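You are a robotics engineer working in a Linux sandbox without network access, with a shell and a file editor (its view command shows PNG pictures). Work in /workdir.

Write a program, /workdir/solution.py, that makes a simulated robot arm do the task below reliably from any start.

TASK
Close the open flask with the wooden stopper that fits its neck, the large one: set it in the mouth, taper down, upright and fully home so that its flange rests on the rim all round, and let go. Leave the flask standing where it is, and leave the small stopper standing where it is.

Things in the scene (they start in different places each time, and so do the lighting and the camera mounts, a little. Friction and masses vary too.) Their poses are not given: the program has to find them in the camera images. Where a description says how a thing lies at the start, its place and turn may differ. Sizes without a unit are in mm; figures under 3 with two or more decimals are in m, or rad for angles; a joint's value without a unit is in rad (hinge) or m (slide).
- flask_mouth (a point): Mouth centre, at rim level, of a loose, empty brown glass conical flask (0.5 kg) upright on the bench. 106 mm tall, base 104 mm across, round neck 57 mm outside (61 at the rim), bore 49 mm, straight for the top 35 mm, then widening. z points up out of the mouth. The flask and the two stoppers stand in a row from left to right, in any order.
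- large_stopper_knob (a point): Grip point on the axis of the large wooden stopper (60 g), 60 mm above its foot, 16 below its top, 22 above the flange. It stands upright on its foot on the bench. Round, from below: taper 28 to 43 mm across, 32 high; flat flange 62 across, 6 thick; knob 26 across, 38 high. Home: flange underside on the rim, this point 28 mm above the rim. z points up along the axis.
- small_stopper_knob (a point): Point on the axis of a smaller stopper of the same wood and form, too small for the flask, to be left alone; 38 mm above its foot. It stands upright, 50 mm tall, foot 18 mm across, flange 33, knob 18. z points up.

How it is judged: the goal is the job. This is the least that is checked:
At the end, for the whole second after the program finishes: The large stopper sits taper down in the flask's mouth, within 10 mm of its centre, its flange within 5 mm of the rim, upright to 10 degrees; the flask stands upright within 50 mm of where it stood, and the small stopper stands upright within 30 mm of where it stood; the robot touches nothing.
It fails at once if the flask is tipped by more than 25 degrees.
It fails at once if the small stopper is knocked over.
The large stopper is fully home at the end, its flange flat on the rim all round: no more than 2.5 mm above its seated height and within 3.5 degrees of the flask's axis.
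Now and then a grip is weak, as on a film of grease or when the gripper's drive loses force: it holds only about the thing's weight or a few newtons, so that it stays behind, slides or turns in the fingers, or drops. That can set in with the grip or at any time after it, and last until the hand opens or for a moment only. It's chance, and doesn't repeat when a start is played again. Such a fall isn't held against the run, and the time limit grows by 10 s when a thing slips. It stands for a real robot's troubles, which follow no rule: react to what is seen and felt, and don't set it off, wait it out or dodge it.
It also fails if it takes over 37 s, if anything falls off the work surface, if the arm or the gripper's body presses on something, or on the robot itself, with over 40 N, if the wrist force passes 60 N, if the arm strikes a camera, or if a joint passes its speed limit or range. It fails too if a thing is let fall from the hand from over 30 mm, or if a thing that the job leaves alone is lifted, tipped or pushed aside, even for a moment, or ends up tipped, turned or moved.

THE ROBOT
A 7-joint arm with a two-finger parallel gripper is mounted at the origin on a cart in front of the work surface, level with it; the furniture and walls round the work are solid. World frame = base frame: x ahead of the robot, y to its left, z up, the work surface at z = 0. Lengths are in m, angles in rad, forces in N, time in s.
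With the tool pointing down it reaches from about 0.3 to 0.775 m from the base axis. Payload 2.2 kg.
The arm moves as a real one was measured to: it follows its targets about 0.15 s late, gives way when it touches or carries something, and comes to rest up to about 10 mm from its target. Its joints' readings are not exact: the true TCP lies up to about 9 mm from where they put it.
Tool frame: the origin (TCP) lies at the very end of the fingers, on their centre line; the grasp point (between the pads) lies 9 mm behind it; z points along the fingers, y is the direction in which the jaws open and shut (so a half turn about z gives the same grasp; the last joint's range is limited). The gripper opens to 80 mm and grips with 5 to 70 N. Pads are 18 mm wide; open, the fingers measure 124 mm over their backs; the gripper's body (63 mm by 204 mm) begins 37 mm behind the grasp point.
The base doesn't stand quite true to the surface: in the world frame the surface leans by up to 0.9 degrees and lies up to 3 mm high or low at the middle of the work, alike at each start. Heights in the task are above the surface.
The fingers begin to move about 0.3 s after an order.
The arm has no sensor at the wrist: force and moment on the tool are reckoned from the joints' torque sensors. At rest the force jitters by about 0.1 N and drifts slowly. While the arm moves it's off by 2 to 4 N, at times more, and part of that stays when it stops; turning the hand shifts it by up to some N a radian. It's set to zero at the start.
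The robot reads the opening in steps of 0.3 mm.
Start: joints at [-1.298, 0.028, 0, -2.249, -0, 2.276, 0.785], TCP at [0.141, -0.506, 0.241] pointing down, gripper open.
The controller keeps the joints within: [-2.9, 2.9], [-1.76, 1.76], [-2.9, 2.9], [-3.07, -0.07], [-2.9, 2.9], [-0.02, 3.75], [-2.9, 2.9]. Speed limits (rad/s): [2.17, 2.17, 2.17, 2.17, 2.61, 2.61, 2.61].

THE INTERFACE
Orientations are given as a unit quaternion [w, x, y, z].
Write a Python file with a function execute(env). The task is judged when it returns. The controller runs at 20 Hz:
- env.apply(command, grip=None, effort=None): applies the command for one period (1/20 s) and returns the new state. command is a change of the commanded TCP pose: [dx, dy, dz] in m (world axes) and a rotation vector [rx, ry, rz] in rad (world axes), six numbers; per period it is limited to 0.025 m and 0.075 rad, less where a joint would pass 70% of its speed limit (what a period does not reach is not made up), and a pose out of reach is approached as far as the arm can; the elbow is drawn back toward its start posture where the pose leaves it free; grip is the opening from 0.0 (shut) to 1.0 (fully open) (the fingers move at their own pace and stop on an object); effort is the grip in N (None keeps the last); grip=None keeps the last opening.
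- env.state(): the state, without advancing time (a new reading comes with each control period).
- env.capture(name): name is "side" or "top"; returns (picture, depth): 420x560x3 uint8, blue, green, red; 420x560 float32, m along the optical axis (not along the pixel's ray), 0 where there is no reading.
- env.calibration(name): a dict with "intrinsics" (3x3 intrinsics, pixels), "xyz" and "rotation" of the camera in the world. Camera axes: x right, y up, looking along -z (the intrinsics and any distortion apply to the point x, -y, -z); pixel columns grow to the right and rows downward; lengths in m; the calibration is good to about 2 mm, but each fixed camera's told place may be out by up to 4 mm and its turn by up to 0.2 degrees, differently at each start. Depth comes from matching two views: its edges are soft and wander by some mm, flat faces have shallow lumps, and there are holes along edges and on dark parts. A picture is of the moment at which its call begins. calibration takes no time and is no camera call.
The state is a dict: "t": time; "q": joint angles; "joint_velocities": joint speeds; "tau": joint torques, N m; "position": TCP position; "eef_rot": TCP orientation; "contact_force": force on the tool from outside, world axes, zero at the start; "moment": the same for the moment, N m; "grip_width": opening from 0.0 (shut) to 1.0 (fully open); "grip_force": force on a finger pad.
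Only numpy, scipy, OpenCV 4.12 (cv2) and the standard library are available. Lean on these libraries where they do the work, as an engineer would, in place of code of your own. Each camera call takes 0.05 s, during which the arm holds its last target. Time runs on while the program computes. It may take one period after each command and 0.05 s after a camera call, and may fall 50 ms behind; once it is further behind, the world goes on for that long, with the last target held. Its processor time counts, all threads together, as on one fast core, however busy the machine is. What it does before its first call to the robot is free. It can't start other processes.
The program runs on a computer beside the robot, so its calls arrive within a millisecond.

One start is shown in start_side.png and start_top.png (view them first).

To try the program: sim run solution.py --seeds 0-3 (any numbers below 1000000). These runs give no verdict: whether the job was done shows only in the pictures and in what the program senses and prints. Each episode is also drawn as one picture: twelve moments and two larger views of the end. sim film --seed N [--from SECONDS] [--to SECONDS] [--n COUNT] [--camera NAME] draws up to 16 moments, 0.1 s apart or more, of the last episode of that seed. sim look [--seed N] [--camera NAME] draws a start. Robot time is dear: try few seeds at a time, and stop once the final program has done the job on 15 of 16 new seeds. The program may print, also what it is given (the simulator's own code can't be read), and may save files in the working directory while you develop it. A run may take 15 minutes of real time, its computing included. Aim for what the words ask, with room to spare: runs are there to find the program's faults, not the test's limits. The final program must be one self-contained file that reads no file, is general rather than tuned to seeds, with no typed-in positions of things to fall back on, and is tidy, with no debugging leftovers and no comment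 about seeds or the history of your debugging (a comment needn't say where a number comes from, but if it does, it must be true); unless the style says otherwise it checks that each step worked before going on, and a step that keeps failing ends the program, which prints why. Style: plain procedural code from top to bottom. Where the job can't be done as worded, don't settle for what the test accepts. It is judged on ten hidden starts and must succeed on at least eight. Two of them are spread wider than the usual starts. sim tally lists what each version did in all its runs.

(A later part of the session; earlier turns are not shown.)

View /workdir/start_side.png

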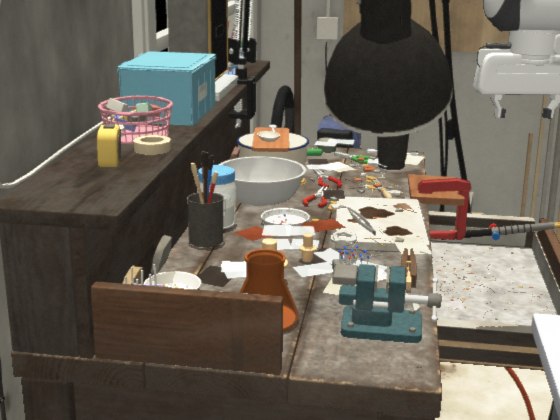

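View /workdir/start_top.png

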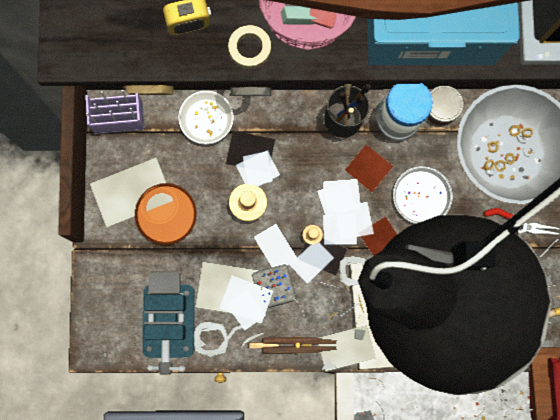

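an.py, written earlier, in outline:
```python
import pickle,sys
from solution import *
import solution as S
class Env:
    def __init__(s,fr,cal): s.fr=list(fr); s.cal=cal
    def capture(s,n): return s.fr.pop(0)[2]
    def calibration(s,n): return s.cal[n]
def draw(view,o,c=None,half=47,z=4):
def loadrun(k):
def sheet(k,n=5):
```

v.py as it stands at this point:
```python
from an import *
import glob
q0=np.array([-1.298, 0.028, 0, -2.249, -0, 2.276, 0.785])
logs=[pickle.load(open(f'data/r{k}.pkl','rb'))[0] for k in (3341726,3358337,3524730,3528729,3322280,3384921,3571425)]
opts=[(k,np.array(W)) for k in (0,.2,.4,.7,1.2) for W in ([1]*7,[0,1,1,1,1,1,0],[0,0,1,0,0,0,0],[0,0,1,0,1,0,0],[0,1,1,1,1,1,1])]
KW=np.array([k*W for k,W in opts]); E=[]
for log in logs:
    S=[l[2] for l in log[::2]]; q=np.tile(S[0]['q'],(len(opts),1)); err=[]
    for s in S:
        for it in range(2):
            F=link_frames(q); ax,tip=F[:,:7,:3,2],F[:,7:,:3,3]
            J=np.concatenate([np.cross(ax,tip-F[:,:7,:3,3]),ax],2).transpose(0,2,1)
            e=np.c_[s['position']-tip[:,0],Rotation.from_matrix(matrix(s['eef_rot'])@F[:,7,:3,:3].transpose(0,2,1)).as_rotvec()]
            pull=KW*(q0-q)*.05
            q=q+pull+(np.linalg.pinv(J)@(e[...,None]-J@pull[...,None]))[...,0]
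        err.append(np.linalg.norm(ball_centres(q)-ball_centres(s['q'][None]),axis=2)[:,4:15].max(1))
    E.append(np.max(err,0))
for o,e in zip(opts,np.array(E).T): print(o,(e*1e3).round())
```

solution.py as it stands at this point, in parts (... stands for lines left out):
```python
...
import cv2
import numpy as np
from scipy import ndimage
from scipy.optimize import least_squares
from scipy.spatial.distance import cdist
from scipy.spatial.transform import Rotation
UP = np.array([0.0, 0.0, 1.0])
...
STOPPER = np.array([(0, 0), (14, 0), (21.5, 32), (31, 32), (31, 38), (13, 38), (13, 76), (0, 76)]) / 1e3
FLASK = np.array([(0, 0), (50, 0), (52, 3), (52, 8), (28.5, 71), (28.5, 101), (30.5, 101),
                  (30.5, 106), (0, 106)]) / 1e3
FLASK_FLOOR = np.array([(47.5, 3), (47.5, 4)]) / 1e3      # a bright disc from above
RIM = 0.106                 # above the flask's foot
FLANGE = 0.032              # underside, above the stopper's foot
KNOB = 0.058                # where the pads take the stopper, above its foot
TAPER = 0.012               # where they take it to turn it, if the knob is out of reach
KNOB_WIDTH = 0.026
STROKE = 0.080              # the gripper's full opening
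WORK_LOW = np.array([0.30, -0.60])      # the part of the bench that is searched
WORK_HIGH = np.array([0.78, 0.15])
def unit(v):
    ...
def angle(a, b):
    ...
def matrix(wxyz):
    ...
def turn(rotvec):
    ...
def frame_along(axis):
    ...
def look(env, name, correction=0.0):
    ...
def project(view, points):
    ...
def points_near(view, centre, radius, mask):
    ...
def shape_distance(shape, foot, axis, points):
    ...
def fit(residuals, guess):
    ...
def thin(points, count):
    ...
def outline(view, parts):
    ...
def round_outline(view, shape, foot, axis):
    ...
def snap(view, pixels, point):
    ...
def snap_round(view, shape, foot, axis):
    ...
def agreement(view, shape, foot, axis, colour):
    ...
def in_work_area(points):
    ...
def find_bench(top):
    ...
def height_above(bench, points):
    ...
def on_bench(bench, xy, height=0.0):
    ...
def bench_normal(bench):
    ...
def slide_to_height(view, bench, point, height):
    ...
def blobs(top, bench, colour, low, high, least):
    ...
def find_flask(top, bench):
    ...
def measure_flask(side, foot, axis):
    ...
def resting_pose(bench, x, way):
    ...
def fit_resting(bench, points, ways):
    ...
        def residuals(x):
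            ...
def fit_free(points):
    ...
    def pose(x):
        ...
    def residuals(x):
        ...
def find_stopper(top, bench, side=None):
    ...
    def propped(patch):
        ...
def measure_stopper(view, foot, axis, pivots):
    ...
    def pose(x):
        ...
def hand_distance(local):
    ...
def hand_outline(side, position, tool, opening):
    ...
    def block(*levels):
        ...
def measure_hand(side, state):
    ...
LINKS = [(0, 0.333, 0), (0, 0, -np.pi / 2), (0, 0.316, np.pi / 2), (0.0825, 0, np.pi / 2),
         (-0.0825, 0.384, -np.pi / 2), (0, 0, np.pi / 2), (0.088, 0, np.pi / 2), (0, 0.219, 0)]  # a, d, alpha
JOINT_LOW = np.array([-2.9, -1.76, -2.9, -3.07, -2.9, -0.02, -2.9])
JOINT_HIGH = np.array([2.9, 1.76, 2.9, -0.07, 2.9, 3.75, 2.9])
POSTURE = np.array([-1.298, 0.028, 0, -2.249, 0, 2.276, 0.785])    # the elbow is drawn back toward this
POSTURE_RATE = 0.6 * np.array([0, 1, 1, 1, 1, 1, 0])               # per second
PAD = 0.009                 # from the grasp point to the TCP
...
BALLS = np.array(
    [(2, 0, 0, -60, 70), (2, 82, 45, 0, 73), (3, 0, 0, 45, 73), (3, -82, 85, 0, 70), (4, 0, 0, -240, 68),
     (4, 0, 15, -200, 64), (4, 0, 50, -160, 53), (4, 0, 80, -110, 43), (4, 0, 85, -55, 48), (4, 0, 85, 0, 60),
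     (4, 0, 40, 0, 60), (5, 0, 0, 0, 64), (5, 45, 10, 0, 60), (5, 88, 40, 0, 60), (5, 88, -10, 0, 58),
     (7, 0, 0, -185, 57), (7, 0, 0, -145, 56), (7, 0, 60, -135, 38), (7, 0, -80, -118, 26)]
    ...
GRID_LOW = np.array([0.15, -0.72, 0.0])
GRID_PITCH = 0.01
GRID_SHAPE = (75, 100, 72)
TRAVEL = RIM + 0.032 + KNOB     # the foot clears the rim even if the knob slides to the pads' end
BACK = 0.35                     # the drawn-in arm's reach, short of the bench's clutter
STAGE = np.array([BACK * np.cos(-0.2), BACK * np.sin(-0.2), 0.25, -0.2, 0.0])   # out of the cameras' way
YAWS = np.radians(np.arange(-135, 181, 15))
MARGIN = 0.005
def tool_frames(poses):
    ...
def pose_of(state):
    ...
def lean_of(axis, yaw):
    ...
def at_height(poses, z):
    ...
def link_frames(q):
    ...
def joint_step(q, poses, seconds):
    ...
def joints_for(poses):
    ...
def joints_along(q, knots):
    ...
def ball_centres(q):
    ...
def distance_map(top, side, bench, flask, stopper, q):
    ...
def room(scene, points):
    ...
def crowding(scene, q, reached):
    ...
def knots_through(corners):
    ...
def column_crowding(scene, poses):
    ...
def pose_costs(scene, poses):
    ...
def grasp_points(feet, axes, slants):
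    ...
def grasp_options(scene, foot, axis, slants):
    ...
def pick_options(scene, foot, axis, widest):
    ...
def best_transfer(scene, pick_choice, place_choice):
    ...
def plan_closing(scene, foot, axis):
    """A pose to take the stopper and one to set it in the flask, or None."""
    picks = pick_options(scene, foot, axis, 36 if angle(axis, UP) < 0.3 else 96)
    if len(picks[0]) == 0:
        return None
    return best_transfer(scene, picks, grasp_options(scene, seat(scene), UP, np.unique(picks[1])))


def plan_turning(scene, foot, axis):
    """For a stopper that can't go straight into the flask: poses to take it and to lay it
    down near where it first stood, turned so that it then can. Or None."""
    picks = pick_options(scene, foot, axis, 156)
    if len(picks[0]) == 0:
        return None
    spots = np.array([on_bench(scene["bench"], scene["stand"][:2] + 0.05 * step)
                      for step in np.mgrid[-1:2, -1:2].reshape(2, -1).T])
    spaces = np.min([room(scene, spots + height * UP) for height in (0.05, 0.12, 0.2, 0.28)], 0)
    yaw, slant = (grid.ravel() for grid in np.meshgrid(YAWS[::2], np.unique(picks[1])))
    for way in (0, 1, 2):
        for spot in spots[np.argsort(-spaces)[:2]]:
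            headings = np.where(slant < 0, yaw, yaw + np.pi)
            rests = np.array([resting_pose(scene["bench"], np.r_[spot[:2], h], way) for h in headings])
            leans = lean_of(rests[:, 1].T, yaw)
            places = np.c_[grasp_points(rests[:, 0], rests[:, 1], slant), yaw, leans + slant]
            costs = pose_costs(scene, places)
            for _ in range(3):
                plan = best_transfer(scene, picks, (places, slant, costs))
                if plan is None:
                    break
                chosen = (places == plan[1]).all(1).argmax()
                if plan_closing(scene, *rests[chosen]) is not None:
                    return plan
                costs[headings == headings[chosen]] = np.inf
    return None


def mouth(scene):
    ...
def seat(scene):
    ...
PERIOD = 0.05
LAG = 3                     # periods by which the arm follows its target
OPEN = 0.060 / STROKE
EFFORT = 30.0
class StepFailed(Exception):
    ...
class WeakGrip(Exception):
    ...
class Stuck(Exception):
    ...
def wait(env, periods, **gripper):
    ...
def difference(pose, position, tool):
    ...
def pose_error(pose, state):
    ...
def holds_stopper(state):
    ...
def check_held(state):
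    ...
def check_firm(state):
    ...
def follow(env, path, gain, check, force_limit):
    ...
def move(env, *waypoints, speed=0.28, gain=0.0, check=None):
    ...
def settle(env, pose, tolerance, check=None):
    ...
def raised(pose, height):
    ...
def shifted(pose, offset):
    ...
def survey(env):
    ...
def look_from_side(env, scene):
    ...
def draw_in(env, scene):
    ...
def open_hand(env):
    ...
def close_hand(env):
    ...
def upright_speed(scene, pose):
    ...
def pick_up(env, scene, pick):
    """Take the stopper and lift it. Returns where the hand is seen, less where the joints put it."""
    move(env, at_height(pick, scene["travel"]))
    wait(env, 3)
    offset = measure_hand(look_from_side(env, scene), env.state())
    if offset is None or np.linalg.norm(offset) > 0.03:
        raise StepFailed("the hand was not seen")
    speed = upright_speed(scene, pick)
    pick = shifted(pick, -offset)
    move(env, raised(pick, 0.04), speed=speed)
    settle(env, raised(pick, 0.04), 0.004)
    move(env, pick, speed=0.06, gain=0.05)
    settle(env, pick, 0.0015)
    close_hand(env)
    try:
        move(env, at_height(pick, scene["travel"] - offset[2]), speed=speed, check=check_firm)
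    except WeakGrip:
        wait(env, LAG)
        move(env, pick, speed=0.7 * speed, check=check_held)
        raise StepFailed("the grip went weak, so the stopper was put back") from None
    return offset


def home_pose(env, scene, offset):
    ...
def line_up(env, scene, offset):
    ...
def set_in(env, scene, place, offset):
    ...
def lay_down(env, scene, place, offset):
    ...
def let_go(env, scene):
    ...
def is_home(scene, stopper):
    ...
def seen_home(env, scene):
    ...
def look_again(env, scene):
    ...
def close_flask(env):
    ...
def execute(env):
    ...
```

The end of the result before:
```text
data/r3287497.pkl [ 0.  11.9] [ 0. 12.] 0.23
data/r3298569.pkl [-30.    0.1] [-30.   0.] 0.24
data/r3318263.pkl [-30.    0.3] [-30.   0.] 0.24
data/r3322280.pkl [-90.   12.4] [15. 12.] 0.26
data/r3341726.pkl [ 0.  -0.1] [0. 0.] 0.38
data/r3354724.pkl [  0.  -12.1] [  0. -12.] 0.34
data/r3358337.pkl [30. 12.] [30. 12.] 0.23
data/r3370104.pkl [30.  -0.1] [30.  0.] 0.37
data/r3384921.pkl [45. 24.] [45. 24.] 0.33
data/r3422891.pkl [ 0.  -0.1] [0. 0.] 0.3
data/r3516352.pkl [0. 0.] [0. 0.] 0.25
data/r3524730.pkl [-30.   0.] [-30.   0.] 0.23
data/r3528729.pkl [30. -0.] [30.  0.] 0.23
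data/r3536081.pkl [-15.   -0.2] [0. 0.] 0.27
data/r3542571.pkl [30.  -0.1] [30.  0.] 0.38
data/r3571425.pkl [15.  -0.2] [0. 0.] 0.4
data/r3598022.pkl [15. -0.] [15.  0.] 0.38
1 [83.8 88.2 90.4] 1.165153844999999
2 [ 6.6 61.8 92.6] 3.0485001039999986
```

```bash
cd /workdir; cat > wide.py <<'E'
from an import *
log,scene,st,V,s0=loadrun(3422891); full=scene['distances']==0; G=GRID_LOW+GRID_PITCH*np.moveaxis(np.indices(GRID_SHAPE),0,-1)
full&=~((G[...,0]>.475)&(G[...,0]<.715)&(G[...,1]>-.31)&(G[...,1]<.06)&(G[...,2]<.15))&~(np.linalg.norm((G-scene['flask'])[...,:2],axis=-1)<.06)
from scipy.spatial import cKDTree
low=cKDTree(G[full&(G[...,2]<.13)][:,:2])
def test(f,s):
    if low.query(f)[0]<.055 or low.query(s)[0]<.035: return ' - '
    sc=dict(scene); sc['flask']=on_bench(sc['bench'],np.array(f)); F=full.copy(); m=np.linalg.norm((G-sc['flask'])[...,:2],axis=-1)<.06
    F[m]|=shape_distance(FLASK,sc['flask'],UP,G[m])<0; sc['distances']=ndimage.distance_transform_edt(~F,.01)
    p=plan_closing(sc,on_bench(sc['bench'],np.array(s)),UP)
    return ' X ' if p is None else f"{abs(np.degrees(p[0][4])):2.0f} "
ys=[.05,.02,-.03,-.1,-.2,-.3,-.35,-.39,-.43]
for name in('stopper','flask'):
    print(name,ys)
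    for x in(.70,.67,.64,.58,.52,.48,.44):
        print(x,[test((.57,-.19) if abs(y+.19)>.1 else (.57,-.33),(x,y)) if name=='stopper' else test((x,y),(.57,-.19) if abs(y+.19)>.1 else (.57,-.33)) for y in ys])
print('both hard',test((.66,-.1),(.5,-.39)),test((.5,-.37),(.67,.02)),test((.5,-.37),(.47,.02)),test((.6,-.1),(.62,.02)),test((.6,-.25),(.66,-.34)),test((.56,-.27),(.52,-.37)))
E
OMP_NUM_THREADS=1 python3 wide.py
```

```text
stopper [0.05, 0.02, -0.03, -0.1, -0.2, -0.3, -0.35, -0.39, -0.43]
0.7 [' - ', ' - ', ' - ', '24 ', '24 ', ' - ', ' - ', ' - ', ' - ']
0.67 [' - ', ' X ', '24 ', '12 ', '12 ', '12 ', ' - ', ' - ', ' - ']
0.64 [' - ', '36 ', '12 ', '12 ', ' 0 ', ' 0 ', ' 0 ', ' 0 ', ' X ']
0.58 [' - ', ' 0 ', ' 0 ', '12 ', '12 ', ' 0 ', '12 ', '24 ', '24 ']
0.52 [' - ', ' 0 ', ' 0 ', '12 ', '12 ', '12 ', '24 ', '36 ', ' X ']
0.48 [' 0 ', ' 0 ', ' - ', ' - ', '12 ', '12 ', '36 ', '36 ', ' X ']
0.44 [' 0 ', ' 0 ', ' - ', ' - ', ' - ', '12 ', '36 ', ' X ', ' X ']
flask [0.05, 0.02, -0.03, -0.1, -0.2, -0.3, -0.35, -0.39, -0.43]
0.7 [' - ', ' - ', ' - ', '24 ', ' - ', ' - ', ' - ', ' - ', ' - ']
0.67 [' - ', ' - ', ' - ', '12 ', '12 ', ' - ', ' - ', ' - ', ' - ']
0.64 [' - ', ' 0 ', ' 0 ', ' 0 ', ' 0 ', ' 0 ', ' - ', ' 0 ', ' - ']
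0.58 [' - ', ' 0 ', ' 0 ', '12 ', '12 ', ' 0 ', '12 ', '24 ', '24 ']
0.52 [' - ', ' 0 ', ' 0 ', '12 ', '12 ', '12 ', '24 ', '36 ', ' X ']
0.48 [' - ', ' 0 ', ' - ', ' - ', ' - ', '12 ', '36 ', '36 ', ' X ']
0.44 [' 0 ', ' - ', ' - ', ' - ', ' - ', '12 ', '36 ', ' X ', ' X ']
both hard 36   X  24  24   -  24
```

```bash
cd /workdir; python3 - <<'E'
s=open('solution.py').read()
i=s.index("    picks = pick_options(scene, foot, axis, 36"); j=s.index("def plan_turning")
s=s[:i]+'''    for widest in (36, 96) if angle(axis, UP) < 0.3 else (96,):
        picks = pick_options(scene, foot, axis, widest)
        if len(picks[0]) > 0:
            plan = best_transfer(scene, picks, grasp_options(scene, seat(scene), UP, np.unique(picks[1])))
            if plan is not None:
                return plan
    return None


'''+s[j:]
open('solution.py','w').write(s)
E
OMP_NUM_THREADS=1 python3 wide.py | grep -E "X|both"; cat solution.py harness.py > dev.py; cat dev.py drop.py > devdrop.py; sim run dev.py --seeds 30-37 | grep -v -e drawn -e open_hand; sim run devdrop.py --seeds 25,26
```

```text
0.64 [' - ', '36 ', '12 ', '12 ', ' 0 ', ' 0 ', ' 0 ', ' 0 ', ' X ']
0.52 [' - ', ' 0 ', ' 0 ', '12 ', '12 ', '12 ', '24 ', '36 ', ' X ']
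0.48 [' 0 ', ' 0 ', ' - ', ' - ', '12 ', '12 ', '36 ', '36 ', ' X ']
0.44 [' 0 ', ' 0 ', ' - ', ' - ', ' - ', '12 ', '36 ', '72 ', ' X ']
0.52 [' - ', ' 0 ', ' 0 ', '12 ', '12 ', '12 ', '24 ', '36 ', ' X ']
0.48 [' - ', ' 0 ', ' - ', ' - ', ' - ', '12 ', '36 ', '36 ', ' X ']
0.44 [' 0 ', ' - ', ' - ', ' - ', ' - ', '12 ', '36 ', '60 ', ' X ']
both hard 36   X  24  24   -  24 
seed 30: ran (16.12 s, 0.17 s of it while the program computed)
  peaks (forces smoothed over 0.04 s; joint_speed as a share of its limit): {'wrist_N': 2.85, 'joint_speed': 0.56}
  printed:
      0.3 survey flask [ 589.9 -121.     1.5] stopper [ 464.4 -233.1    1.2] corr [-7.3 -5.3 -1.7]
      2.5 plan_closing [ 464.4 -233.3   59.2][15. -0.] [ 589.9 -121.3  133.5][0. 0.][0.  0.6]
      8.4 pick_up offset [-3.3  3.6 -1.3] w 25.2 f 30.0
      9.8 home_pose to home [  5.9  -4.  -65.7][ 0.2 -0.1] in hand [-1.4  1.   1.5] F [-1.7  0.1 -0.1]
     11.8 home_pose to home [  0.2  -0.1 -41.2][0.  0.1] in hand [-1.4  1.3  1.6] F [-0.7 -0.8 -1.5]
     14.8 is_home err [ 1.6 -0.9  1.6] tilt 1.9
    the stopper is home
    key 3210746
seed 31: ran (16.57 s, 0.22 s of it while the program computed)
  peaks (forces smoothed over 0.04 s; joint_speed as a share of its limit): {'wrist_N': 2.85, 'joint_speed': 0.6}
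  printed:
      0.4 survey flask [ 483.9 -245.1   -1.7] stopper [ 611.7 -318.5   -1.9] corr [ 8.2  3.2 -4.6]
      2.6 plan_closing [ 611.6 -318.8   56.1][15.  -0.2] [ 483.8 -245.6  130.3][15.  0.][0.  1.7]
      8.6 pick_up offset [ 6.7  7.6 -4.4] w 25.2 f 29.9
      9.9 home_pose to home [  6.1  -3.3 -64.4][0.  0.1] in hand [-2.4  1.2  0.8] F [-1.4 -0.1 -1.9]
     11.7 home_pose to home [ -0.5   1.  -38.5][ 0.  -0.1] in hand [-1.9  0.3  0.5] F [-1.7 -0.7 -0.3]
     15.2 is_home err [ 0.6 -1.8  1.1] tilt 0.5
    the stopper is home
    key 3235874
seed 32: ran (16.65 s, 0.05 s of it while the program computed)
  peaks (forces smoothed over 0.04 s; joint_speed as a share of its limit): {'wrist_N': 2.86, 'joint_speed': 0.51}
  printed:
      0.3 survey flask [ 496.8 -236.9    4.7] stopper [535.6  18.4   6.3] corr [-1.2  3.1  6.4]
      2.5 plan_closing [535.6  18.   64.3][60.  -0.3] [ 496.8 -237.3  136.7][45.  0.][0.1 2.3]
      8.4 pick_up offset [-2.8 10.7  3.1] w 25.2 f 30.0
     10.1 home_pose to home [  3.9  -5.8 -64.1][-0.1  0. ] in hand [ 2.5  3.  -0.2] F [1.2 1.9 0.1]
     11.8 home_pose to home [  2.1  -3.2 -41.5][0.  0.1] in hand [ 1.8  4.5 -0.1] F [ 0.8  0.2 -1.9]
     15.3 is_home err [ 0.9 -2.9  1.9] tilt 2.8
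    the stopper is home
    key 3472292
seed 33: ran (16.99 s, 0.29 s of it while the program computed)
  peaks (forces smoothed over 0.04 s; joint_speed as a share of its limit): {'wrist_N': 4.89, 'joint_speed': 0.51}
  printed:
      0.5 survey flask [ 592.2 -163.5    4.1] stopper [ 487.9 -270.9    3.7] corr [ 2.7 -0.7  4.5]
      2.6 plan_closing [ 488.  -271.1   61.7][45.  -0.1] [ 592.2 -163.8  136.1][45.  0.][0.1 2.4]
      8.6 pick_up offset [1.  5.8 0.1] w 25.2 f 30.0
      9.8 home_pose to home [  6.1  -7.4 -62.8][ 0.1 -0.1] in hand [-1.6  3.7 -1.1] F [-1.3 -1.5 -0.9]
     11.7 home_pose to home [  2.4  -0.8 -40.9][0. 0.] in hand [-2.3  4.3 -1.5] F [-0.3 -2.3 -0.9]
     15.6 is_home err [ 2.1 -1.6 -0.2] tilt 1.1
    the stopper is home
    key 3543734
seed 34: ran (16.46 s, 0.11 s of it while the program computed)
  peaks (forces smoothed over 0.04 s; joint_speed as a share of its limit): {'wrist_N': 3.53, 'joint_speed': 0.51}
  printed:
      0.3 survey flask [ 550.6 -312.4    1.3] stopper [569.1 -24.6   1.6] corr [ 2.2 -4.5 -1.5]
      2.5 plan_closing [569.  -24.7  59.6][75.  -0.1] [ 550.5 -312.4  133.3][75.  0.][0.  0.7]
      8.7 pick_up offset [-3.   0.4 -1.2] w 25.2 f 29.9
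     10.5 home_pose to home [  3.5  -3.9 -63.4][-0.1  4.3] in hand [ 2.5  0.9 -0.9] F [ 1.4  0.7 -1.5]
     11.7 home_pose to home [  0.8   0.3 -41.6][ 0.2 -0.2] in hand [-0.3  3.1  0.2] F [ 0.7 -0.1 -1.2]
     15.2 is_home err [-0.  -2.3 -0.1] tilt 1.0
    the stopper is home
    key 3555518
seed 35: ran (16.83 s, 0.13 s of it while the program computed)
  peaks (forces smoothed over 0.04 s; joint_speed as a share of its limit): {'wrist_N': 2.85, 'joint_speed': 0.6}
  printed:
      0.4 survey flask [ 552.3 -161.3    6.4] stopper [ 579.5 -372.     5.2] corr [ 0.5 -0.2  6.9]
      2.5 plan_closing [ 579.5 -372.3   63.2][15. 12.] [ 552.4 -161.7  138.3][ 0. 12.][0.6 2. ]
      9.1 pick_up offset [-0.   7.9  1.5] w 25.2 f 29.9
     10.6 home_pose to home [  3.3  -1.6 -65.1][ 0.1 -3.7] in hand [-2.1  0.5  2.1] F [ 1.3  1.2 -1.9]
     11.9 home_pose to home [ -0.9   0.2 -39.4][-0.  0.] in hand [-1.6  0.8  2.2] F [0.9 1.2 0.5]
     15.5 is_home err [-0.5  0.3  0.4] tilt 0.5
    the stopper is home
    key 3484345
seed 36: ran (27.64 s, 0.29 s of it while the program computed)
  peaks (forces smoothed over 0.04 s; joint_speed as a share of its limit): {'wrist_N': 2.85, 'joint_speed': 0.59}
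  printed:
      0.4 survey flask [ 542.  -114.8    1.8] stopper [ 472.6 -220.6    1.4] corr [-2.3  1.2 -1.7]
      2.5 plan_closing [ 472.6 -220.9   59.4][0.  0.1] [ 542.1 -115.1  133.8][0. 0.][0.3 0.9]
    the grip went weak, so the stopper was put back
     12.7 look_again [ 471.7 -220.6    1.4] axis [  0.1  -0.5 100. ]
     12.7 is_home err [ -70.4 -105.5  -74.4] tilt 0.0
     12.9 plan_closing [ 471.8 -220.9   59.4][0.  0.1] [ 542.1 -115.1  133.8][0. 0.][0.2 0.9]
     19.7 pick_up offset [-4.9  4.3 -1.2] w 25.2 f 30.0
     20.8 home_pose to home [  5.8  -5.9 -66.9][ 0.2 -0.1] in hand [-1.2  3.   2.6] F [-0.1  1.6 -0.8]
     22.8 home_pose to home [  1.2   2.1 -42.1][0.  0.1] in hand [-1.4  1.2  3.6] F [ 1.   1.6 -1. ]
     26.3 is_home err [ 1.1 -0.9  0.9] tilt 0.2
    the stopper is home
    key 3241702
seed 37: ran (15.52 s, 0.17 s of it while the program computed)
  peaks (forces smoothed over 0.04 s; joint_speed as a share of its limit): {'wrist_N': 2.85, 'joint_speed': 0.61}
  printed:
      0.4 survey flask [ 625.7 -198.4    7. ] stopper [539.1 -98.5   7.7] corr [-1.6  3.7  1.7]
      2.5 plan_closing [539.1 -98.9  65.7][0. 0.] [ 625.7 -198.9  139. ][0. 0.][0.  1.8]
      8.5 pick_up offset [-0.8  7.   0.9] w 25.2 f 30.0
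      9.6 home_pose to home [  3.6  -3.9 -62.7][-0.  -0.2] in hand [ 0.5  3.9 -0.8] F [ 1.4 -1.7 -0.9]
     10.7 home_pose to home [ -3.1  -1.1 -41.8][-0.1  0.4] in hand [ 0.8  5.  -0.3] F [ 1.  -1.9 -1.4]
     14.2 is_home err [ 0.1 -1.8 -1.2] tilt 1.0
    the stopper is home
    key 3565891
8 run
seed 25: ran (13.79 s, 0.74 s of it while the program computed)
  peaks (forces smoothed over 0.04 s; joint_speed as a share of its limit): {'wrist_N': 2.85, 'joint_speed': 0.62}
  printed:
      0.3 survey flask [ 590.7 -203.5   -3.8] stopper [ 539.6 -323.5   -4. ] corr [-0.2 -3.5 -6.4]
      2.5 plan_closing [ 539.7 -323.7   54. ][30. 12.] [ 590.8 -203.7  128.2][30. 12.][0. 2.]
    forced drop at 7.6 [ 547.2 -335.7   64.9]
    the stopper slipped out of the fingers
      9.1 open_hand None
     11.9 look_again [ 595.7 -362.2   40. ] axis [ 78.4 -44.9 -42.8]
     11.9 is_home err [  30.  -172.8  -75.9] tilt 115.2
     12.0 plan_closing None
    the stopper lies awkwardly; turning it first
     12.2 plan_closing None
     12.3 plan_closing None
     12.4 plan_closing None
     12.5 plan_closing None
     12.5 plan_turning None
    stopped: there is no room to take the stopper where it is
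    key 3358337
seed 26: stopped at 35.81 s: the program stopped with an error, or used up its computing time (35.81 s, 0.31 s of it while the program computed)
  peaks (forces smoothed over 0.04 s; joint_speed as a share of its limit): {'wrist_N': 2.85, 'joint_speed': 0.61}
  printed:
    Traceback (most recent call last):
      File "/workdir/devdrop.py", line 999, in execute
        pickle.dump((_log,_views,{c:env.calibration(c) for c in('top','side')}),open(f'/workdir/data/r{k}.pkl','wb'))
        ~~~~~~~~~~~^^^^^^^^^^^^^^^^^^^^^^^^^^^^^^^^^^^^^^^^^^^^^^^^^^^^^^^^^^^^^^^^^^^^^^^^^^^^^^^^^^^^^^^^^^^^^^^^^^
    OSError: [Errno 27] File too large
      0.4 survey flask [ 619.1 -261.5    1. ] stopper [ 518.4 -156.2    1.3] corr [-3.7  2.5  3.4]
      2.5 plan_closing [ 518.2 -156.5   59.3][ 0.  -0.1] [ 619.  -261.9  133. ][0. 0.][0. 1.]
    forced drop at 9.3 [ 525.3 -163.9  189.2]
      9.4 pick_up offset [-7.2  6.7 -2. ] w 25.2 f 30.0
    the stopper slipped out of the fingers
     10.8 open_hand None
     12.7 look_again [ 512.3 -161.8    1.3] axis [ -0.2  -0.5 100. ]
     12.7 is_home err [-106.7  100.   -73.7] tilt 0.0
     12.9 plan_closing [ 512.2 -162.1   59.3][ 0.  -0.1] [ 619.  -261.9  133. ][0. 0.][0. 1.]
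    the grip went weak, so the stopper was put back
     20.0 open_hand None
     22.9 look_again [ 509.9 -159.8    1.3] axis [ -0.2  -0.5 100. ]
     22.9 is_home err [-109.1  102.1  -73.7] tilt 0.0
     23.1 plan_closing [ 509.8 -160.1   59.3][ 0.  -0.1] [ 619.  -261.9  133. ][0. 0.][0. 1.]
     29.9 pick_up offset [-7.   7.  -1.9] w 25.2 f 30.0
     31.2 home_pose to home [  2.8  -4.1 -63.8][ 0.  -0.2] in hand [2.  2.5 0.1] F [-0.  -0.1 -0.9]
     32.3 home_pose to home [ -2.4   1.8 -40.5][-0.   0.3] in hand [ 2.3  2.4 -0.4] F [-0.6  1.5 -2.3]
     34.9 open_hand None
     35.8 is_home err [-0.1 -0.1  0.7] tilt 1.3
    the stopper is home
    key 3341726
seed 25 drawn, picture: /workdir/pics/film_43_25.png
seed 26 drawn, picture: /workdir/pics/film_43_26.png
2 run
```

```bash
cd /workdir; python3 - <<'E'
s=open('solution.py').read()
a='''        wait(env, LAG)
        move(env, pick, speed=0.7 * speed, check=check_held)
'''
assert a in s
s=s.replace(a,'''        pose = pose_of(wait(env, LAG + 1))
        follow(env, np.linspace(pose, pick, 5 + int(abs(pose[2] - pick[2]) / 0.004)), 0.0, check_held, 8.0)
''')
open('solution.py','w').write(s)
E
cat > v.py <<'E'
from an import *
for k in (3210746,3235874,3472292,3543734,3555518,3484345,3565891):
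    log,scene,st,V,s0=loadrun(k); n=bench_normal(scene['bench']); s,_,v=V[0]; off=measure_hand(v,s); s,_,v=V[1]; p=pose_of(s); j=tool_frames(p)[:,1]; o=[]
    for dz,ln in((0,0),(.012,0),(.025,0),(0,.3),(.015,-.3)):
        ax=turn(ln*j)@n; r,sh=measure_stopper(v,p[:3]+off-KNOB*ax+[0,0,dz],ax,j[None])
        if dz==ln==0: r0=r
        o.append(None if r is None else (round(np.linalg.norm(r[0]+FLANGE*r[1]-r0[0]-FLANGE*r0[1])*1e3),round(np.degrees(angle(r[1],r0[1]))),round(float(sh),2)))
    print(k,o)
E
python3 v.py; cat solution.py
```

```text
3210746 [(0, 0, 0.62), (0, 0, 0.62), (0, 0, 0.62), (0, 0, 0.62), (8, 90, 0.51)]
3235874 [(0, 0, 0.59), (0, 0, 0.59), (0, 0, 0.59), (0, 0, 0.59), (0, 1, 0.59)]
3472292 [(0, 0, 0.75), (0, 0, 0.75), (0, 0, 0.75), (0, 0, 0.75), (0, 0, 0.75)]
3543734 [(0, 0, 0.72), (0, 0, 0.72), (0, 0, 0.72), (0, 0, 0.73), (0, 0, 0.73)]
3555518 [(0, 0, 0.84), (0, 0, 0.84), (0, 2, 0.84), (0, 0, 0.84), (0, 0, 0.84)]
3484345 [(0, 0, 0.59), (1, 1, 0.59), (0, 0, 0.59), (0, 0, 0.59), (0, 0, 0.59)]
3565891 [(0, 0, 0.58), (1, 0, 0.58), (0, 0, 0.58), (1, 2, 0.59), (1, 0, 0.58)]
"""Close the flask with the large stopper.

The top camera finds the flask and the stopper. The side camera then measures the hand
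before the grasp, and the held stopper against the flask's neck before it is set in, which
takes out the errors of the arm's readings and of the camera mounts. Every move is checked
against a distance map of the scene. A stopper that slips is looked for and picked up again.
"""
import cv2
import numpy as np
from scipy import ndimage
from scipy.optimize import least_squares
from scipy.spatial.distance import cdist
from scipy.spatial.transform import Rotation

UP = np.array([0.0, 0.0, 1.0])

# Round things as (radius, height) from the foot up.
STOPPER = np.array([(0, 0), (14, 0), (21.5, 32), (31, 32), (31, 38), (13, 38), (13, 76), (0, 76)]) / 1e3
FLASK = np.array([(0, 0), (50, 0), (52, 3), (52, 8), (28.5, 71), (28.5, 101), (30.5, 101),
                  (30.5, 106), (0, 106)]) / 1e3
FLASK_FLOOR = np.array([(47.5, 3), (47.5, 4)]) / 1e3      # a bright disc from above
RIM = 0.106                 # above the flask's foot
FLANGE = 0.032              # underside, above the stopper's foot
KNOB = 0.058                # where the pads take the stopper, above its foot
TAPER = 0.012               # where they take it to turn it, if the knob is out of reach
KNOB_WIDTH = 0.026
STROKE = 0.080              # the gripper's full opening
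WORK_LOW = np.array([0.30, -0.60])      # the part of the bench that is searched
WORK_HIGH = np.array([0.78, 0.15])


def unit(v):
    return v / np.linalg.norm(v)


def angle(a, b):
    return np.arccos(np.clip(a @ b, -1, 1))


def matrix(wxyz):
    return Rotation.from_quat(np.roll(wxyz, -1)).as_matrix()


def turn(rotvec):
    return Rotation.from_rotvec(rotvec).as_matrix()


def frame_along(axis):
    """The smallest rotation that takes z to axis."""
    return Rotation.align_vectors([axis], [UP])[0].as_matrix()


# ---------------------------------------------------------------- seeing

def look(env, name, correction=0.0):
    """A camera's picture and world points, averaged over two frames.

    The correction is added to the camera's told place."""
    shots = [env.capture(name) for _ in range(2)]
    calibration = env.calibration(name)
    eye = calibration["xyz"] + correction
    depths = np.array([depth for _, depth in shots])
    depth = depths.sum(0) / np.maximum((depths > 0).sum(0), 1).astype(np.float32)
    picture = np.mean([picture for picture, _ in shots], 0, dtype=np.float32)
    k = calibration["intrinsics"]
    axes = matrix(calibration["rotation"]) * [1, -1, -1]
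    rows, columns = np.indices(depth.shape, np.float32)
    local = cv2.merge([columns * depth, rows * depth, depth])
    points = cv2.transform(local, np.c_[axes @ np.linalg.inv(k), eye])
    step = cv2.morphologyEx(depth, cv2.MORPH_GRADIENT, np.ones((3, 3), np.uint8))
    hue, saturation, value = cv2.split(cv2.cvtColor(cv2.blur(picture, (3, 3)), cv2.COLOR_BGR2HSV))
    return {"picture": picture, "points": points, "k": k, "axes": axes, "eye": eye,
            "read": depth > 0, "smooth": (depth > 0) & (step < 0.03),
            "wood": (hue > 30) & (hue < 70) & (saturation > 0.14) & (value > 70),
            "brown": (hue > 12) & (hue < 32) & (saturation > 0.45)}


def project(view, points):
    pixels = (points - view["eye"]) @ view["axes"] @ view["k"].T
    return pixels[..., :2] / pixels[..., 2:]


def points_near(view, centre, radius, mask):
    """The masked world points within radius of centre."""
    u, v = project(view, centre).astype(int)
    half = int(1.2 * radius * view["k"][0, 0] / np.linalg.norm(centre - view["eye"]))
    window = np.s_[max(v - half, 0):max(v + half, 0), max(u - half, 0):max(u + half, 0)]
    points = view["points"][window][mask[window]].astype(float)
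    return points[np.linalg.norm(points - centre, axis=1) < radius]


def shape_distance(shape, foot, axis, points):
    """Signed distance of points from a round thing."""
    height = (points - foot) @ axis
    radius = np.linalg.norm(points - foot - height[:, None] * axis, axis=1)
    dr, dh = np.diff(shape, axis=0).T[:, :, None]
    r, h = radius - shape[:-1, :1], height - shape[:-1, 1:]
    along = np.clip((r * dr + h * dh) / (dr * dr + dh * dh), 0, 1)
    distance = np.sqrt(((r - along * dr) ** 2 + (h - along * dh) ** 2).min(0))
    return np.where(radius < np.interp(height, shape[:, 1], shape[:, 0]), -distance, distance)


def fit(residuals, guess):
    """Robust least squares on residuals in metres; returns the parameters and the cost."""
    result = least_squares(lambda x: residuals(x) / 0.003, guess, loss="cauchy", x_scale="jac",
                           ftol=1e-3, max_nfev=15)
    return result.x, result.cost


def thin(points, count):
    return points[::len(points) // count + 1]


def outline(view, parts):
    """The outline in a picture of a set of convex parts, each given by its corners."""
    zoom = 6
    parts = [project(view, part) for part in parts]
    corner = np.vstack(parts).min(0) - 1
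    parts = [np.rint((part - corner) * zoom).astype(np.int32) for part in parts]
    canvas = np.zeros(np.vstack(parts).max(0)[::-1] + zoom, np.uint8)
    for part in parts:
        cv2.fillConvexPoly(canvas, cv2.convexHull(part), 1)
    contour = max(cv2.findContours(canvas, cv2.RETR_EXTERNAL, cv2.CHAIN_APPROX_NONE)[0], key=len)
    return contour[::zoom, 0] / zoom + corner


def round_outline(view, shape, foot, axis):
    around = np.linspace(0, 2 * np.pi, 48, endpoint=False)
    circle = np.c_[np.cos(around), np.sin(around)] @ frame_along(axis).T[:2]
    rings = foot + shape[:, 1, None, None] * axis + shape[:, 0, None, None] * circle
    return outline(view, np.concatenate([rings[:-1], rings[1:]], axis=1))


def snap(view, pixels, point):
    """Shift a point across the line of sight so that an outline fixed to it lies on edges.

    Small shifts are preferred. Returns the shifted point and the mean edge strength."""
    tangent = np.roll(pixels, -1, 0) - np.roll(pixels, 1, 0)
    normal = tangent[:, ::-1] * [1, -1] / (np.linalg.norm(tangent, axis=1, keepdims=True) + 1e-9)
    shift = np.zeros(2)
    for pitch, count in ((1.0, 4), (0.25, 4)):
        shifts = shift + pitch * np.mgrid[-count:count + 1, -count:count + 1].reshape(2, -1).T
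        inner, outer = (cv2.remap(view["picture"], (shifts[:, None] + pixels + side * normal).astype(np.float32),
                                  None, cv2.INTER_LINEAR) for side in (-0.8, 0.8))
        contrast = np.linalg.norm(outer - inner, axis=2)
        strength = (contrast / (contrast + 60)).mean(1) * (1 - 0.01 * (shifts ** 2).sum(1))
        shift = shifts[strength.argmax()]
    depth = (point - view["eye"]) @ view["axes"][:, 2]
    return point + view["axes"][:, :2] @ shift * depth / view["k"][0, 0], strength.max()


def snap_round(view, shape, foot, axis):
    return snap(view, round_outline(view, shape, foot, axis), foot)


def agreement(view, shape, foot, axis, colour):
    """The share of the pixels within a thing's outline that have its colour and its depth."""
    inside = np.zeros(view["read"].shape, np.uint8)
    cv2.fillPoly(inside, [np.rint(round_outline(view, shape, foot, axis)).astype(np.int32)], 1)
    inside = (inside > 0) & view["read"]
    close = np.abs(shape_distance(shape, foot, axis, view["points"][inside])) < 0.006
    return (close & view[colour][inside]).sum() / max(inside.sum(), 1)


def in_work_area(points):
    x, y = points[..., 0], points[..., 1]
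    return (x > WORK_LOW[0]) & (x < WORK_HIGH[0]) & (y > WORK_LOW[1]) & (y < WORK_HIGH[1])


def find_bench(top):
    """The bench as z = bench @ (x, y, 1): the lowest large plane near z = 0."""
    points = top["points"]
    points = thin(points[top["smooth"] & in_work_area(points) & (np.abs(points[..., 2]) < 0.02)], 5000)
    terms = np.c_[points[:, :2], np.ones(len(points))]
    keep = np.ones(len(points), bool)
    for limit in (0.003, 0.002, 0.002, 0.002, 0.002):
        bench = np.linalg.lstsq(terms[keep], points[keep, 2], rcond=None)[0]
        keep = np.abs(points[:, 2] - terms @ bench + limit) < 2.5 * limit
    return bench


def height_above(bench, points):
    return points[..., 2] - points[..., 0] * bench[0] - points[..., 1] * bench[1] - bench[2]


def on_bench(bench, xy, height=0.0):
    return np.r_[xy[:2], bench[:2] @ xy[:2] + bench[2] + height]


def bench_normal(bench):
    return unit(np.r_[-bench[:2], 1])


def slide_to_height(view, bench, point, height):
    """The point on the same line of sight that lies at the given height."""
    eye = height_above(bench, view["eye"])
    return view["eye"] + (point - view["eye"]) * (eye - height) / (eye - height_above(bench, point))


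def blobs(top, bench, colour, low, high, least):
    """The world points of each large patch of a colour between two heights."""
    height = height_above(bench, top["points"])
    mask = top["read"] & top[colour] & (height > low) & (height < high) & in_work_area(top["points"])
    opened = cv2.morphologyEx(cv2.morphologyEx(mask.astype(np.uint8), cv2.MORPH_CLOSE, np.ones((2, 2))),
                              cv2.MORPH_OPEN, np.ones((3, 3)))
    count, labels, stats, _ = cv2.connectedComponentsWithStats(opened)
    return [top["points"][mask & (labels == i)].astype(float)
            for i in range(1, count) if stats[i, cv2.CC_STAT_AREA] > least]


def find_flask(top, bench):
    """The flask's foot as the top camera sees it, or None."""
    axis = bench_normal(bench)
    best, best_share = None, 0.3
    for points in blobs(top, bench, "brown", 0.04, 0.125, 400):
        points = thin(points, 400)
        xy, _ = fit(lambda x: shape_distance(FLASK, on_bench(bench, x), axis, points), points[:, :2].mean(0))
        foot = on_bench(bench, xy)
        edges = np.vstack([round_outline(top, shape, foot, axis) for shape in (FLASK, FLASK_FLOOR)])
        foot = slide_to_height(top, bench, snap(top, edges, foot)[0], 0)
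        share = agreement(top, FLASK, foot, axis, "brown")
        if share > best_share:
            best, best_share = foot, share
    return best


def measure_flask(side, foot, axis):
    """The flask's foot as the side camera sees it, or None."""
    neck = foot + 0.085 * axis
    points = points_near(side, neck, 0.06, side["smooth"] & ~side["wood"])
    facing = (points - neck)[:, :2] @ unit((side["eye"] - neck)[:2]) > 0
    points = thin(points[facing & (np.abs(shape_distance(FLASK, foot, axis, points)) < 0.018)], 800)
    if len(points) < 100:
        return None
    xy, _ = fit(lambda x: shape_distance(FLASK, np.r_[x, foot[2]], axis, points), foot[:2])
    seen, _ = fit(lambda x: np.r_[shape_distance(FLASK, x, axis, points), x[2] - foot[2]], np.r_[xy, foot[2]])
    return snap_round(side, FLASK, seen, axis)[0]


def resting_pose(bench, x, way):
    """Foot and axis of the stopper on the bench, for x = (flange's x, y, heading).

    It rests on its foot (way 0), on its flange and the edge of its foot (1), or on its
    flange and the edge of its top (2)."""
    if way == 0:
        return on_bench(bench, x), bench_normal(bench)
    (r0, h0), (r1, h1) = STOPPER[[1, 3]] if way == 1 else STOPPER[[4, 6]]
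    rise = np.arctan2(r1 - r0, h1 - h0)
    axis = np.array([np.cos(x[2]) * np.cos(rise), np.sin(x[2]) * np.cos(rise), np.sin(rise)])
    foot = on_bench(bench, x) - FLANGE * axis * [1, 1, 0]
    return foot + UP * (r0 * np.cos(rise) - h0 * np.sin(rise)), axis


def fit_resting(bench, points, ways):
    """Foot and axis of the stopper that rests on the bench and fits the points best."""
    fits = []
    for way in ways:
        def residuals(x):
            return shape_distance(STOPPER, *resting_pose(bench, x, way), points)
        guesses = [np.r_[np.median(points[:, :2], 0), heading] for heading in np.arange(12) * np.pi / 6]
        guesses.sort(key=lambda x: np.abs(residuals(x)).mean())
        fits += [(*fit(residuals, x), way) for x in guesses[:2 if way else 1]]
    x, _, way = min(fits, key=lambda entry: entry[1])
    return resting_pose(bench, x, way)


def fit_free(points):
    """Foot and axis of the stopper that fits the points best, however it is turned."""
    def pose(x):
        return x[:3] - FLANGE * unit(x[3:]), unit(x[3:])

    def residuals(x):
        return np.r_[shape_distance(STOPPER, *pose(x), points), 0.01 * (x[3:] @ x[3:] - 1)]

    centre = points.mean(0) - 0.008 * UP
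    guesses = [np.r_[centre, axis] for axis in Rotation.create_group("I").apply(unit([1, 2, 4])) if axis[2] > -0.6]
    guesses.sort(key=lambda x: np.abs(residuals(x)).mean())
    return pose(min((fit(residuals, x) for x in guesses[:10]), key=lambda entry: entry[1])[0])


def find_stopper(top, bench, side=None):
    """Foot and axis of the large stopper, or None.

    It is sought standing, then lying, then (given a side view too) propped up in any way."""
    def propped(patch):
        beside = points_near(side, patch.mean(0), 0.06, side["smooth"] & side["wood"])
        return fit_free(np.vstack([thin(patch, 200), thin(beside[height_above(bench, beside) > 0.012], 200)]))

    fitters = [lambda patch: fit_resting(bench, thin(patch, 250), [0]),
               lambda patch: fit_resting(bench, thin(patch, 250), [1, 2])]
    patches = blobs(top, bench, "wood", 0.012, 0.09 if side is None else 0.19, 400)
    best, best_share = None, 0.45
    for fitter in fitters if side is None else fitters + [propped]:
        for patch in patches:
            foot, axis = fitter(patch)
            share = agreement(top, STOPPER, foot, axis, "wood")
            if share > best_share + 0.03:
                snapped = snap_round(top, STOPPER, foot, axis)[0]
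                best = slide_to_height(top, bench, snapped, height_above(bench, foot)), axis
                best_share = share
        if best_share > 0.72:
            break
    return best


def measure_stopper(view, foot, axis, pivots):
    """Foot and axis of the stopper near a guess, or None, and the share of it that is seen.

    The stopper may have turned about any of the pivot directions."""
    centre = foot + FLANGE * axis
    inner = cv2.erode(view["wood"].astype(np.uint8), np.ones((3, 3))) > 0
    points = thin(points_near(view, centre, 0.06, view["smooth"] & inner), 600)
    if len(points) < 60:
        return None, 0.0

    def pose(x):
        turned = turn(x[3:] @ pivots) @ axis
        return x[:3] - FLANGE * turned, turned

    x, _ = fit(lambda x: np.r_[shape_distance(STOPPER, *pose(x), points), 0.02 * x[3:]],
< truncated lines 328-591 >
...    if len(picks[0]) > 0:
            plan = best_transfer(scene, picks, grasp_options(scene, seat(scene), UP, np.unique(picks[1])))
            if plan is not None:
                return plan
    return None


def plan_turning(scene, foot, axis):
    """For a stopper that can't go straight into the flask: poses to take it and to lay it
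    down near where it first stood, turned so that it then can. Or None."""
    picks = pick_options(scene, foot, axis, 156)
    if len(picks[0]) == 0:
        return None
    spots = np.array([on_bench(scene["bench"], scene["stand"][:2] + 0.05 * step)
                      for step in np.mgrid[-1:2, -1:2].reshape(2, -1).T])
    spaces = np.min([room(scene, spots + height * UP) for height in (0.05, 0.12, 0.2, 0.28)], 0)
    yaw, slant = (grid.ravel() for grid in np.meshgrid(YAWS[::2], np.unique(picks[1])))
    for way in (0, 1, 2):
        for spot in spots[np.argsort(-spaces)[:2]]:
            headings = np.where(slant < 0, yaw, yaw + np.pi)
            rests = np.array([resting_pose(scene["bench"], np.r_[spot[:2], h], way) for h in headings])
            leans = lean_of(rests[:, 1].T, yaw)
            places = np.c_[grasp_points(rests[:, 0], rests[:, 1], slant), yaw, leans + slant]
            costs = pose_costs(scene, places)
            for _ in range(3):
                plan = best_transfer(scene, picks, (places, slant, costs))
                if plan is None:
                    break
                chosen = (places == plan[1]).all(1).argmax()
                if plan_closing(scene, *rests[chosen]) is not None:
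                    return plan
                costs[headings == headings[chosen]] = np.inf
    return None


def mouth(scene):
    return scene["flask"] + RIM * bench_normal(scene["bench"])


def seat(scene):
    """Where the stopper's foot is when it is home."""
    return mouth(scene) - FLANGE * bench_normal(scene["bench"])


# ---------------------------------------------------------------- moving

PERIOD = 0.05
LAG = 3                     # periods by which the arm follows its target
OPEN = 0.060 / STROKE
EFFORT = 30.0


class StepFailed(Exception):
    """A step went wrong in a way that a new attempt can mend."""


class WeakGrip(Exception):
    """The pads have lost most of their force."""


class Stuck(Exception):
    """The job can't be carried on."""


def wait(env, periods, **gripper):
    for _ in range(periods):
        state = env.apply(np.zeros(6), **gripper)
    return state


def difference(pose, position, tool):
    """The command that takes a TCP position and tool frame to a pose."""
    goal = tool_frames(pose)
    return np.r_[pose[:3] + PAD * goal[:, 2] - position, Rotation.from_matrix(goal @ tool.T).as_rotvec()]


def pose_error(pose, state):
    return difference(pose, state["position"], matrix(state["eef_rot"]))


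def holds_stopper(state):
    return 0.8 * KNOB_WIDTH < state["grip_width"] * STROKE < 0.045


def check_held(state):
    if not holds_stopper(state):
        raise StepFailed("the stopper slipped out of the fingers")


def check_firm(state):
    check_held(state)
    if state["grip_force"] < 0.5 * EFFORT:
        raise WeakGrip


def follow(env, path, gain, check, force_limit):
    """Run along a path of one pose a period. Returns False if it met more than force_limit.

    With a gain, the error that friction leaves is fed back along the way. With the stopper
    in hand, check is called on every state."""
    rest = env.state()["contact_force"]
    path = np.vstack([path, [path[-1]] * LAG])
    tools = tool_frames(path)
    for i in range(1, len(path)):
        command = difference(path[i], path[i - 1, :3] + PAD * tools[i - 1, :, 2], tools[i - 1])
        state = env.apply(command + gain * pose_error(path[max(i - 1 - LAG, 0)], env.state()))
        if check:
            check(state)
        if np.linalg.norm(state["contact_force"] - rest) > force_limit:
            return False
    return True


def move(env, *waypoints, speed=0.28, gain=0.0, check=None):
    """Move smoothly through the waypoints, within the controller's speed limits."""
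    start = pose_of(env.state())
    knots = knots_through([start, *waypoints])
    q = joints_along(env.state()["q"][None], knots[:, None])[0][:, 0]
    steps = np.diff(knots, axis=0)
    times = np.r_[0, np.cumsum(np.max([np.linalg.norm(steps[:, :3], axis=1) / speed,
                                       np.linalg.norm(steps[:, 3:], axis=1) / 0.9,
                                       np.abs(np.diff(q, axis=0)).max(1) / 0.9], 0) + 1e-6)]
    count = int(np.hypot(times[-1], 0.4) / PERIOD) + 1
    eased = times[-1] * (1 - np.cos(np.linspace(0, np.pi, count + 1))) / 2
    path = np.column_stack([np.interp(eased, times, column) for column in knots.T])
    if not follow(env, path, gain, check, 18.0):
        back = pose_of(env.state())
        follow(env, np.linspace(back, back + 0.03 * (start - back) / np.linalg.norm(start - back), 5), 0.0, None, np.inf)
        raise (Stuck if check else StepFailed)("the arm ran into something")


def settle(env, pose, tolerance, check=None):
    """Work off the error that the arm comes to rest with."""
    steady = 0
    for _ in range(24):
        error = pose_error(pose, env.state())
        close = np.linalg.norm(error[:3]) < tolerance and np.linalg.norm(error[3:]) < 10 * tolerance
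        steady = steady + 1 if close else 0
        if steady == 3:
            break
        state = env.apply(0.2 * error)
        if check:
            check(state)
    if np.linalg.norm(pose_error(pose, env.state())[:3]) > 0.006:
        raise (Stuck if check else StepFailed)("the arm does not reach its target")


def raised(pose, height):
    return pose + [0, 0, height, 0, 0]


def shifted(pose, offset):
    return pose + np.r_[offset, 0, 0]


# ---------------------------------------------------------------- the job

def survey(env):
    """Find the bench, the flask, the obstacles and the stopper.

    The flask also gives the correction that makes the side camera agree with the top one."""
    for _ in range(3):
        top = look(env, "top")
        bench = find_bench(top)
        flask, stopper = find_flask(top, bench), find_stopper(top, bench)
        if flask is None or stopper is None:
            continue
        seen = measure_flask(look(env, "side"), flask, bench_normal(bench))
        if seen is not None:
            side = look(env, "side", flask - seen)
            return {"bench": bench, "flask": flask, "correction": flask - seen, "travel": flask[2] + TRAVEL,
                    "stand": stopper[0],
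                    "distances": distance_map(top, side, bench, flask, stopper, env.state()["q"])}, stopper
    raise Stuck("the flask or the large stopper was not found")


def look_from_side(env, scene):
    return look(env, "side", scene["correction"])


def draw_in(env, scene):
    """From the start, draw the arm in and swing it round to face the work."""
    start = pose_of(env.state())
    bearings = np.linspace(np.arctan2(start[1], start[0]) + 0.15, STAGE[3], 4)
    arc = [np.r_[BACK * np.cos(b), BACK * np.sin(b), STAGE[2], b, 0] for b in bearings]
    if np.isinf(crowding(scene, *joints_for(np.array(arc)))).any():
        raise Stuck("the way to the bench is blocked")
    move(env, *arc)


def open_hand(env):
    for _ in range(25):
        if wait(env, 1, grip=OPEN)["grip_width"] > 0.9 * OPEN:
            return
    raise Stuck("the hand does not open")


def close_hand(env):
    for _ in range(25):
        if wait(env, 1, grip=0.0, effort=EFFORT)["grip_force"] > 0.8 * EFFORT:
            break
    if not holds_stopper(wait(env, 2)):
        raise StepFailed("the fingers missed the stopper")


def upright_speed(scene, pose):
    """The arm strays sideways when it rises or sinks fast, so it goes slowly in a tight place."""
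    return 0.16 if column_crowding(scene, pose[None])[0] < 2 else 0.08


def pick_up(env, scene, pick):
    """Take the stopper and lift it. Returns where the hand is seen, less where the joints put it."""
    move(env, at_height(pick, scene["travel"]))
    wait(env, 3)
    offset = measure_hand(look_from_side(env, scene), env.state())
    if offset is None or np.linalg.norm(offset) > 0.03:
        raise StepFailed("the hand was not seen")
    speed = upright_speed(scene, pick)
    pick = shifted(pick, -offset)
    move(env, raised(pick, 0.04), speed=speed)
    settle(env, raised(pick, 0.04), 0.004)
    move(env, pick, speed=0.06, gain=0.05)
    settle(env, pick, 0.0015)
    close_hand(env)
    try:
        move(env, at_height(pick, scene["travel"] - offset[2]), speed=speed, check=check_firm)
    except WeakGrip:
        pose = pose_of(wait(env, LAG + 1))
        follow(env, np.linspace(pose, pick, 5 + int(abs(pose[2] - pick[2]) / 0.004)), 0.0, check_held, 8.0)
        raise StepFailed("the grip went weak, so the stopper was put back") from None
    return offset


def home_pose(env, scene, offset):
    """Measure the held stopper against the flask; returns the pose that has it home."""
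    normal = bench_normal(scene["bench"])
    for _ in range(3):
        pose = pose_of(env.state())
        grasp, jaws = pose[:3] + offset, tool_frames(pose)[:, 1]
        askew = env.state()["grip_width"] * STROKE > KNOB_WIDTH + 0.0005
        pivots = np.array([jaws, np.cross(jaws, UP)] if askew else [jaws])
        views = [look_from_side(env, scene)]
        if abs(pose[4]) > np.radians(40):       # the wrist may hide it from the side, but not from above
            views.append(look(env, "top"))
        seen, _ = max((measure_stopper(view, grasp - KNOB * normal, normal, pivots) for view in views),
                      key=lambda result: result[1])
        state = wait(env, 1)
        check_held(state)
        if seen is None and state["grip_force"] < 0.1:
            raise StepFailed("the hand is empty")
        if seen is not None:
            foot, axis = seen
            lean = lean_of(axis, pose[3]) - lean_of(normal, pose[3])
            lean = lean if abs(lean) > np.radians(3) else 0.0
            hang = turn(lean * jaws) @ (foot + FLANGE * axis - grasp)
            return np.r_[mouth(scene) - hang - offset, pose[3], pose[4] - lean]
    raise Stuck("the held stopper was not seen")


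def line_up(env, scene, offset):
    """Bring the stopper's foot to just above the mouth, upright and centred."""
    home = home_pose(env, scene, offset)
    for _ in range(3):
        above = raised(home, FLANGE + 0.008)
        way = knots_through([pose_of(env.state()), above]) + np.r_[offset, 0, 0]
        q, reached = joints_along(env.state()["q"][None], way[:, None])
        if np.isinf(crowding(scene, q[-1], reached[-1])[0]):
            raise Stuck("there is no room to hold the stopper upright")
        move(env, above, speed=0.08, gain=0.15, check=check_held)
        settle(env, above, 0.002, check_held)
        home = home_pose(env, scene, offset)
        error = home - pose_of(env.state())
        if np.linalg.norm(error[:2]) < 0.004 and abs(error[4]) < np.radians(5):
            break
    return home


def set_in(env, scene, place, offset):
    """Carry the stopper to the flask and lower it until its flange lies on the rim."""
    move(env, shifted(at_height(place, scene["travel"]), -offset), speed=0.22, check=check_held)
    wait(env, 2)
    for _ in range(3):
        home = line_up(env, scene, offset)
        start = pose_of(env.state())
        near = raised(home, 0.006)
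        if follow(env, np.linspace(start, near, 24), 0.15, check_held, 6.0):
            follow(env, np.linspace(near, raised(home, -0.005), 16), 0.1, check_held, 3.5)
        gap = pose_of(wait(env, 2))[2] - home[2]
        if gap < 0.010:     # a stopper held askew lands on its flange's edge, and sinks home when let go
            return
        print(f"the flange stopped {gap * 1e3:.0f} mm above the rim; lifting it to try again")
        move(env, raised(start, 0.01), speed=0.04, gain=0.15, check=check_held)
    raise Stuck("the stopper does not go home")


def lay_down(env, scene, place, offset):
    """Carry the stopper to a place on the bench and lower it until it touches."""
    place = shifted(place, -offset)
    move(env, at_height(place, scene["travel"]), speed=0.22, check=check_held)
    move(env, raised(place, 0.015), speed=0.14, check=check_held)
    follow(env, np.linspace(pose_of(env.state()), raised(place, -0.003), 14), 0.1, check_held, 4.0)


def let_go(env, scene):
    """Open the hand and lift it clear."""
    open_hand(env)
    pose = pose_of(env.state())
    if pose[2] < scene["travel"] - 0.015:
        move(env, at_height(pose, scene["travel"]), speed=0.12)


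def is_home(scene, stopper):
    if stopper is None:
        return False
    foot, axis = stopper
    error = foot + FLANGE * axis - mouth(scene)
    upright = angle(axis, bench_normal(scene["bench"])) < np.radians(6)
    return upright and np.linalg.norm(error[:2]) < 0.007 and abs(error[2]) < 0.003


def seen_home(env, scene):
    return is_home(scene, measure_stopper(look_from_side(env, scene), seat(scene), UP, np.eye(3)[:2])[0])


def look_again(env, scene):
    """Draw the arm back, check the flask, and find the stopper once it lies still."""
    move(env, STAGE)
    side = look_from_side(env, scene)
    flask = measure_flask(side, scene["flask"], bench_normal(scene["bench"]))
    if flask is None:
        raise Stuck("the flask is no longer seen")
    if np.linalg.norm((flask - scene["flask"])[:2]) > 0.003:
        print("the flask has shifted")
        scene["flask"] = on_bench(scene["bench"], flask)
    last = None
    for _ in range(10):
        stopper = find_stopper(look(env, "top"), scene["bench"], side)
        if stopper is not None and last is not None and np.linalg.norm(stopper[0] - last[0]) < 0.003:
            return stopper
        last = stopper
        side = look_from_side(env, scene)
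    raise Stuck("the stopper was not found at rest")


def close_flask(env):
    scene, stopper = survey(env)
    wait(env, 1, grip=OPEN)
    draw_in(env, scene)
    for _ in range(5):
        plan, put = plan_closing(scene, *stopper), set_in
        if plan is None:
            print("the stopper lies awkwardly; turning it first")
            plan, put = plan_turning(scene, *stopper), lay_down
        if plan is None:
            raise Stuck("there is no room to take the stopper where it is")
        try:
            offset = pick_up(env, scene, plan[0])
            put(env, scene, plan[1], offset)
        except StepFailed as failure:
            print(failure)
        let_go(env, scene)
        if seen_home(env, scene):
            return
        stopper = look_again(env, scene)
        if is_home(scene, stopper) or seen_home(env, scene):
            return
    raise Stuck("the stopper is not home after five attempts")


def execute(env):
    try:
        close_flask(env)
        print("the stopper is home")
    except (Stuck, StepFailed) as failure:
        print(f"stopped: {failure}")
```

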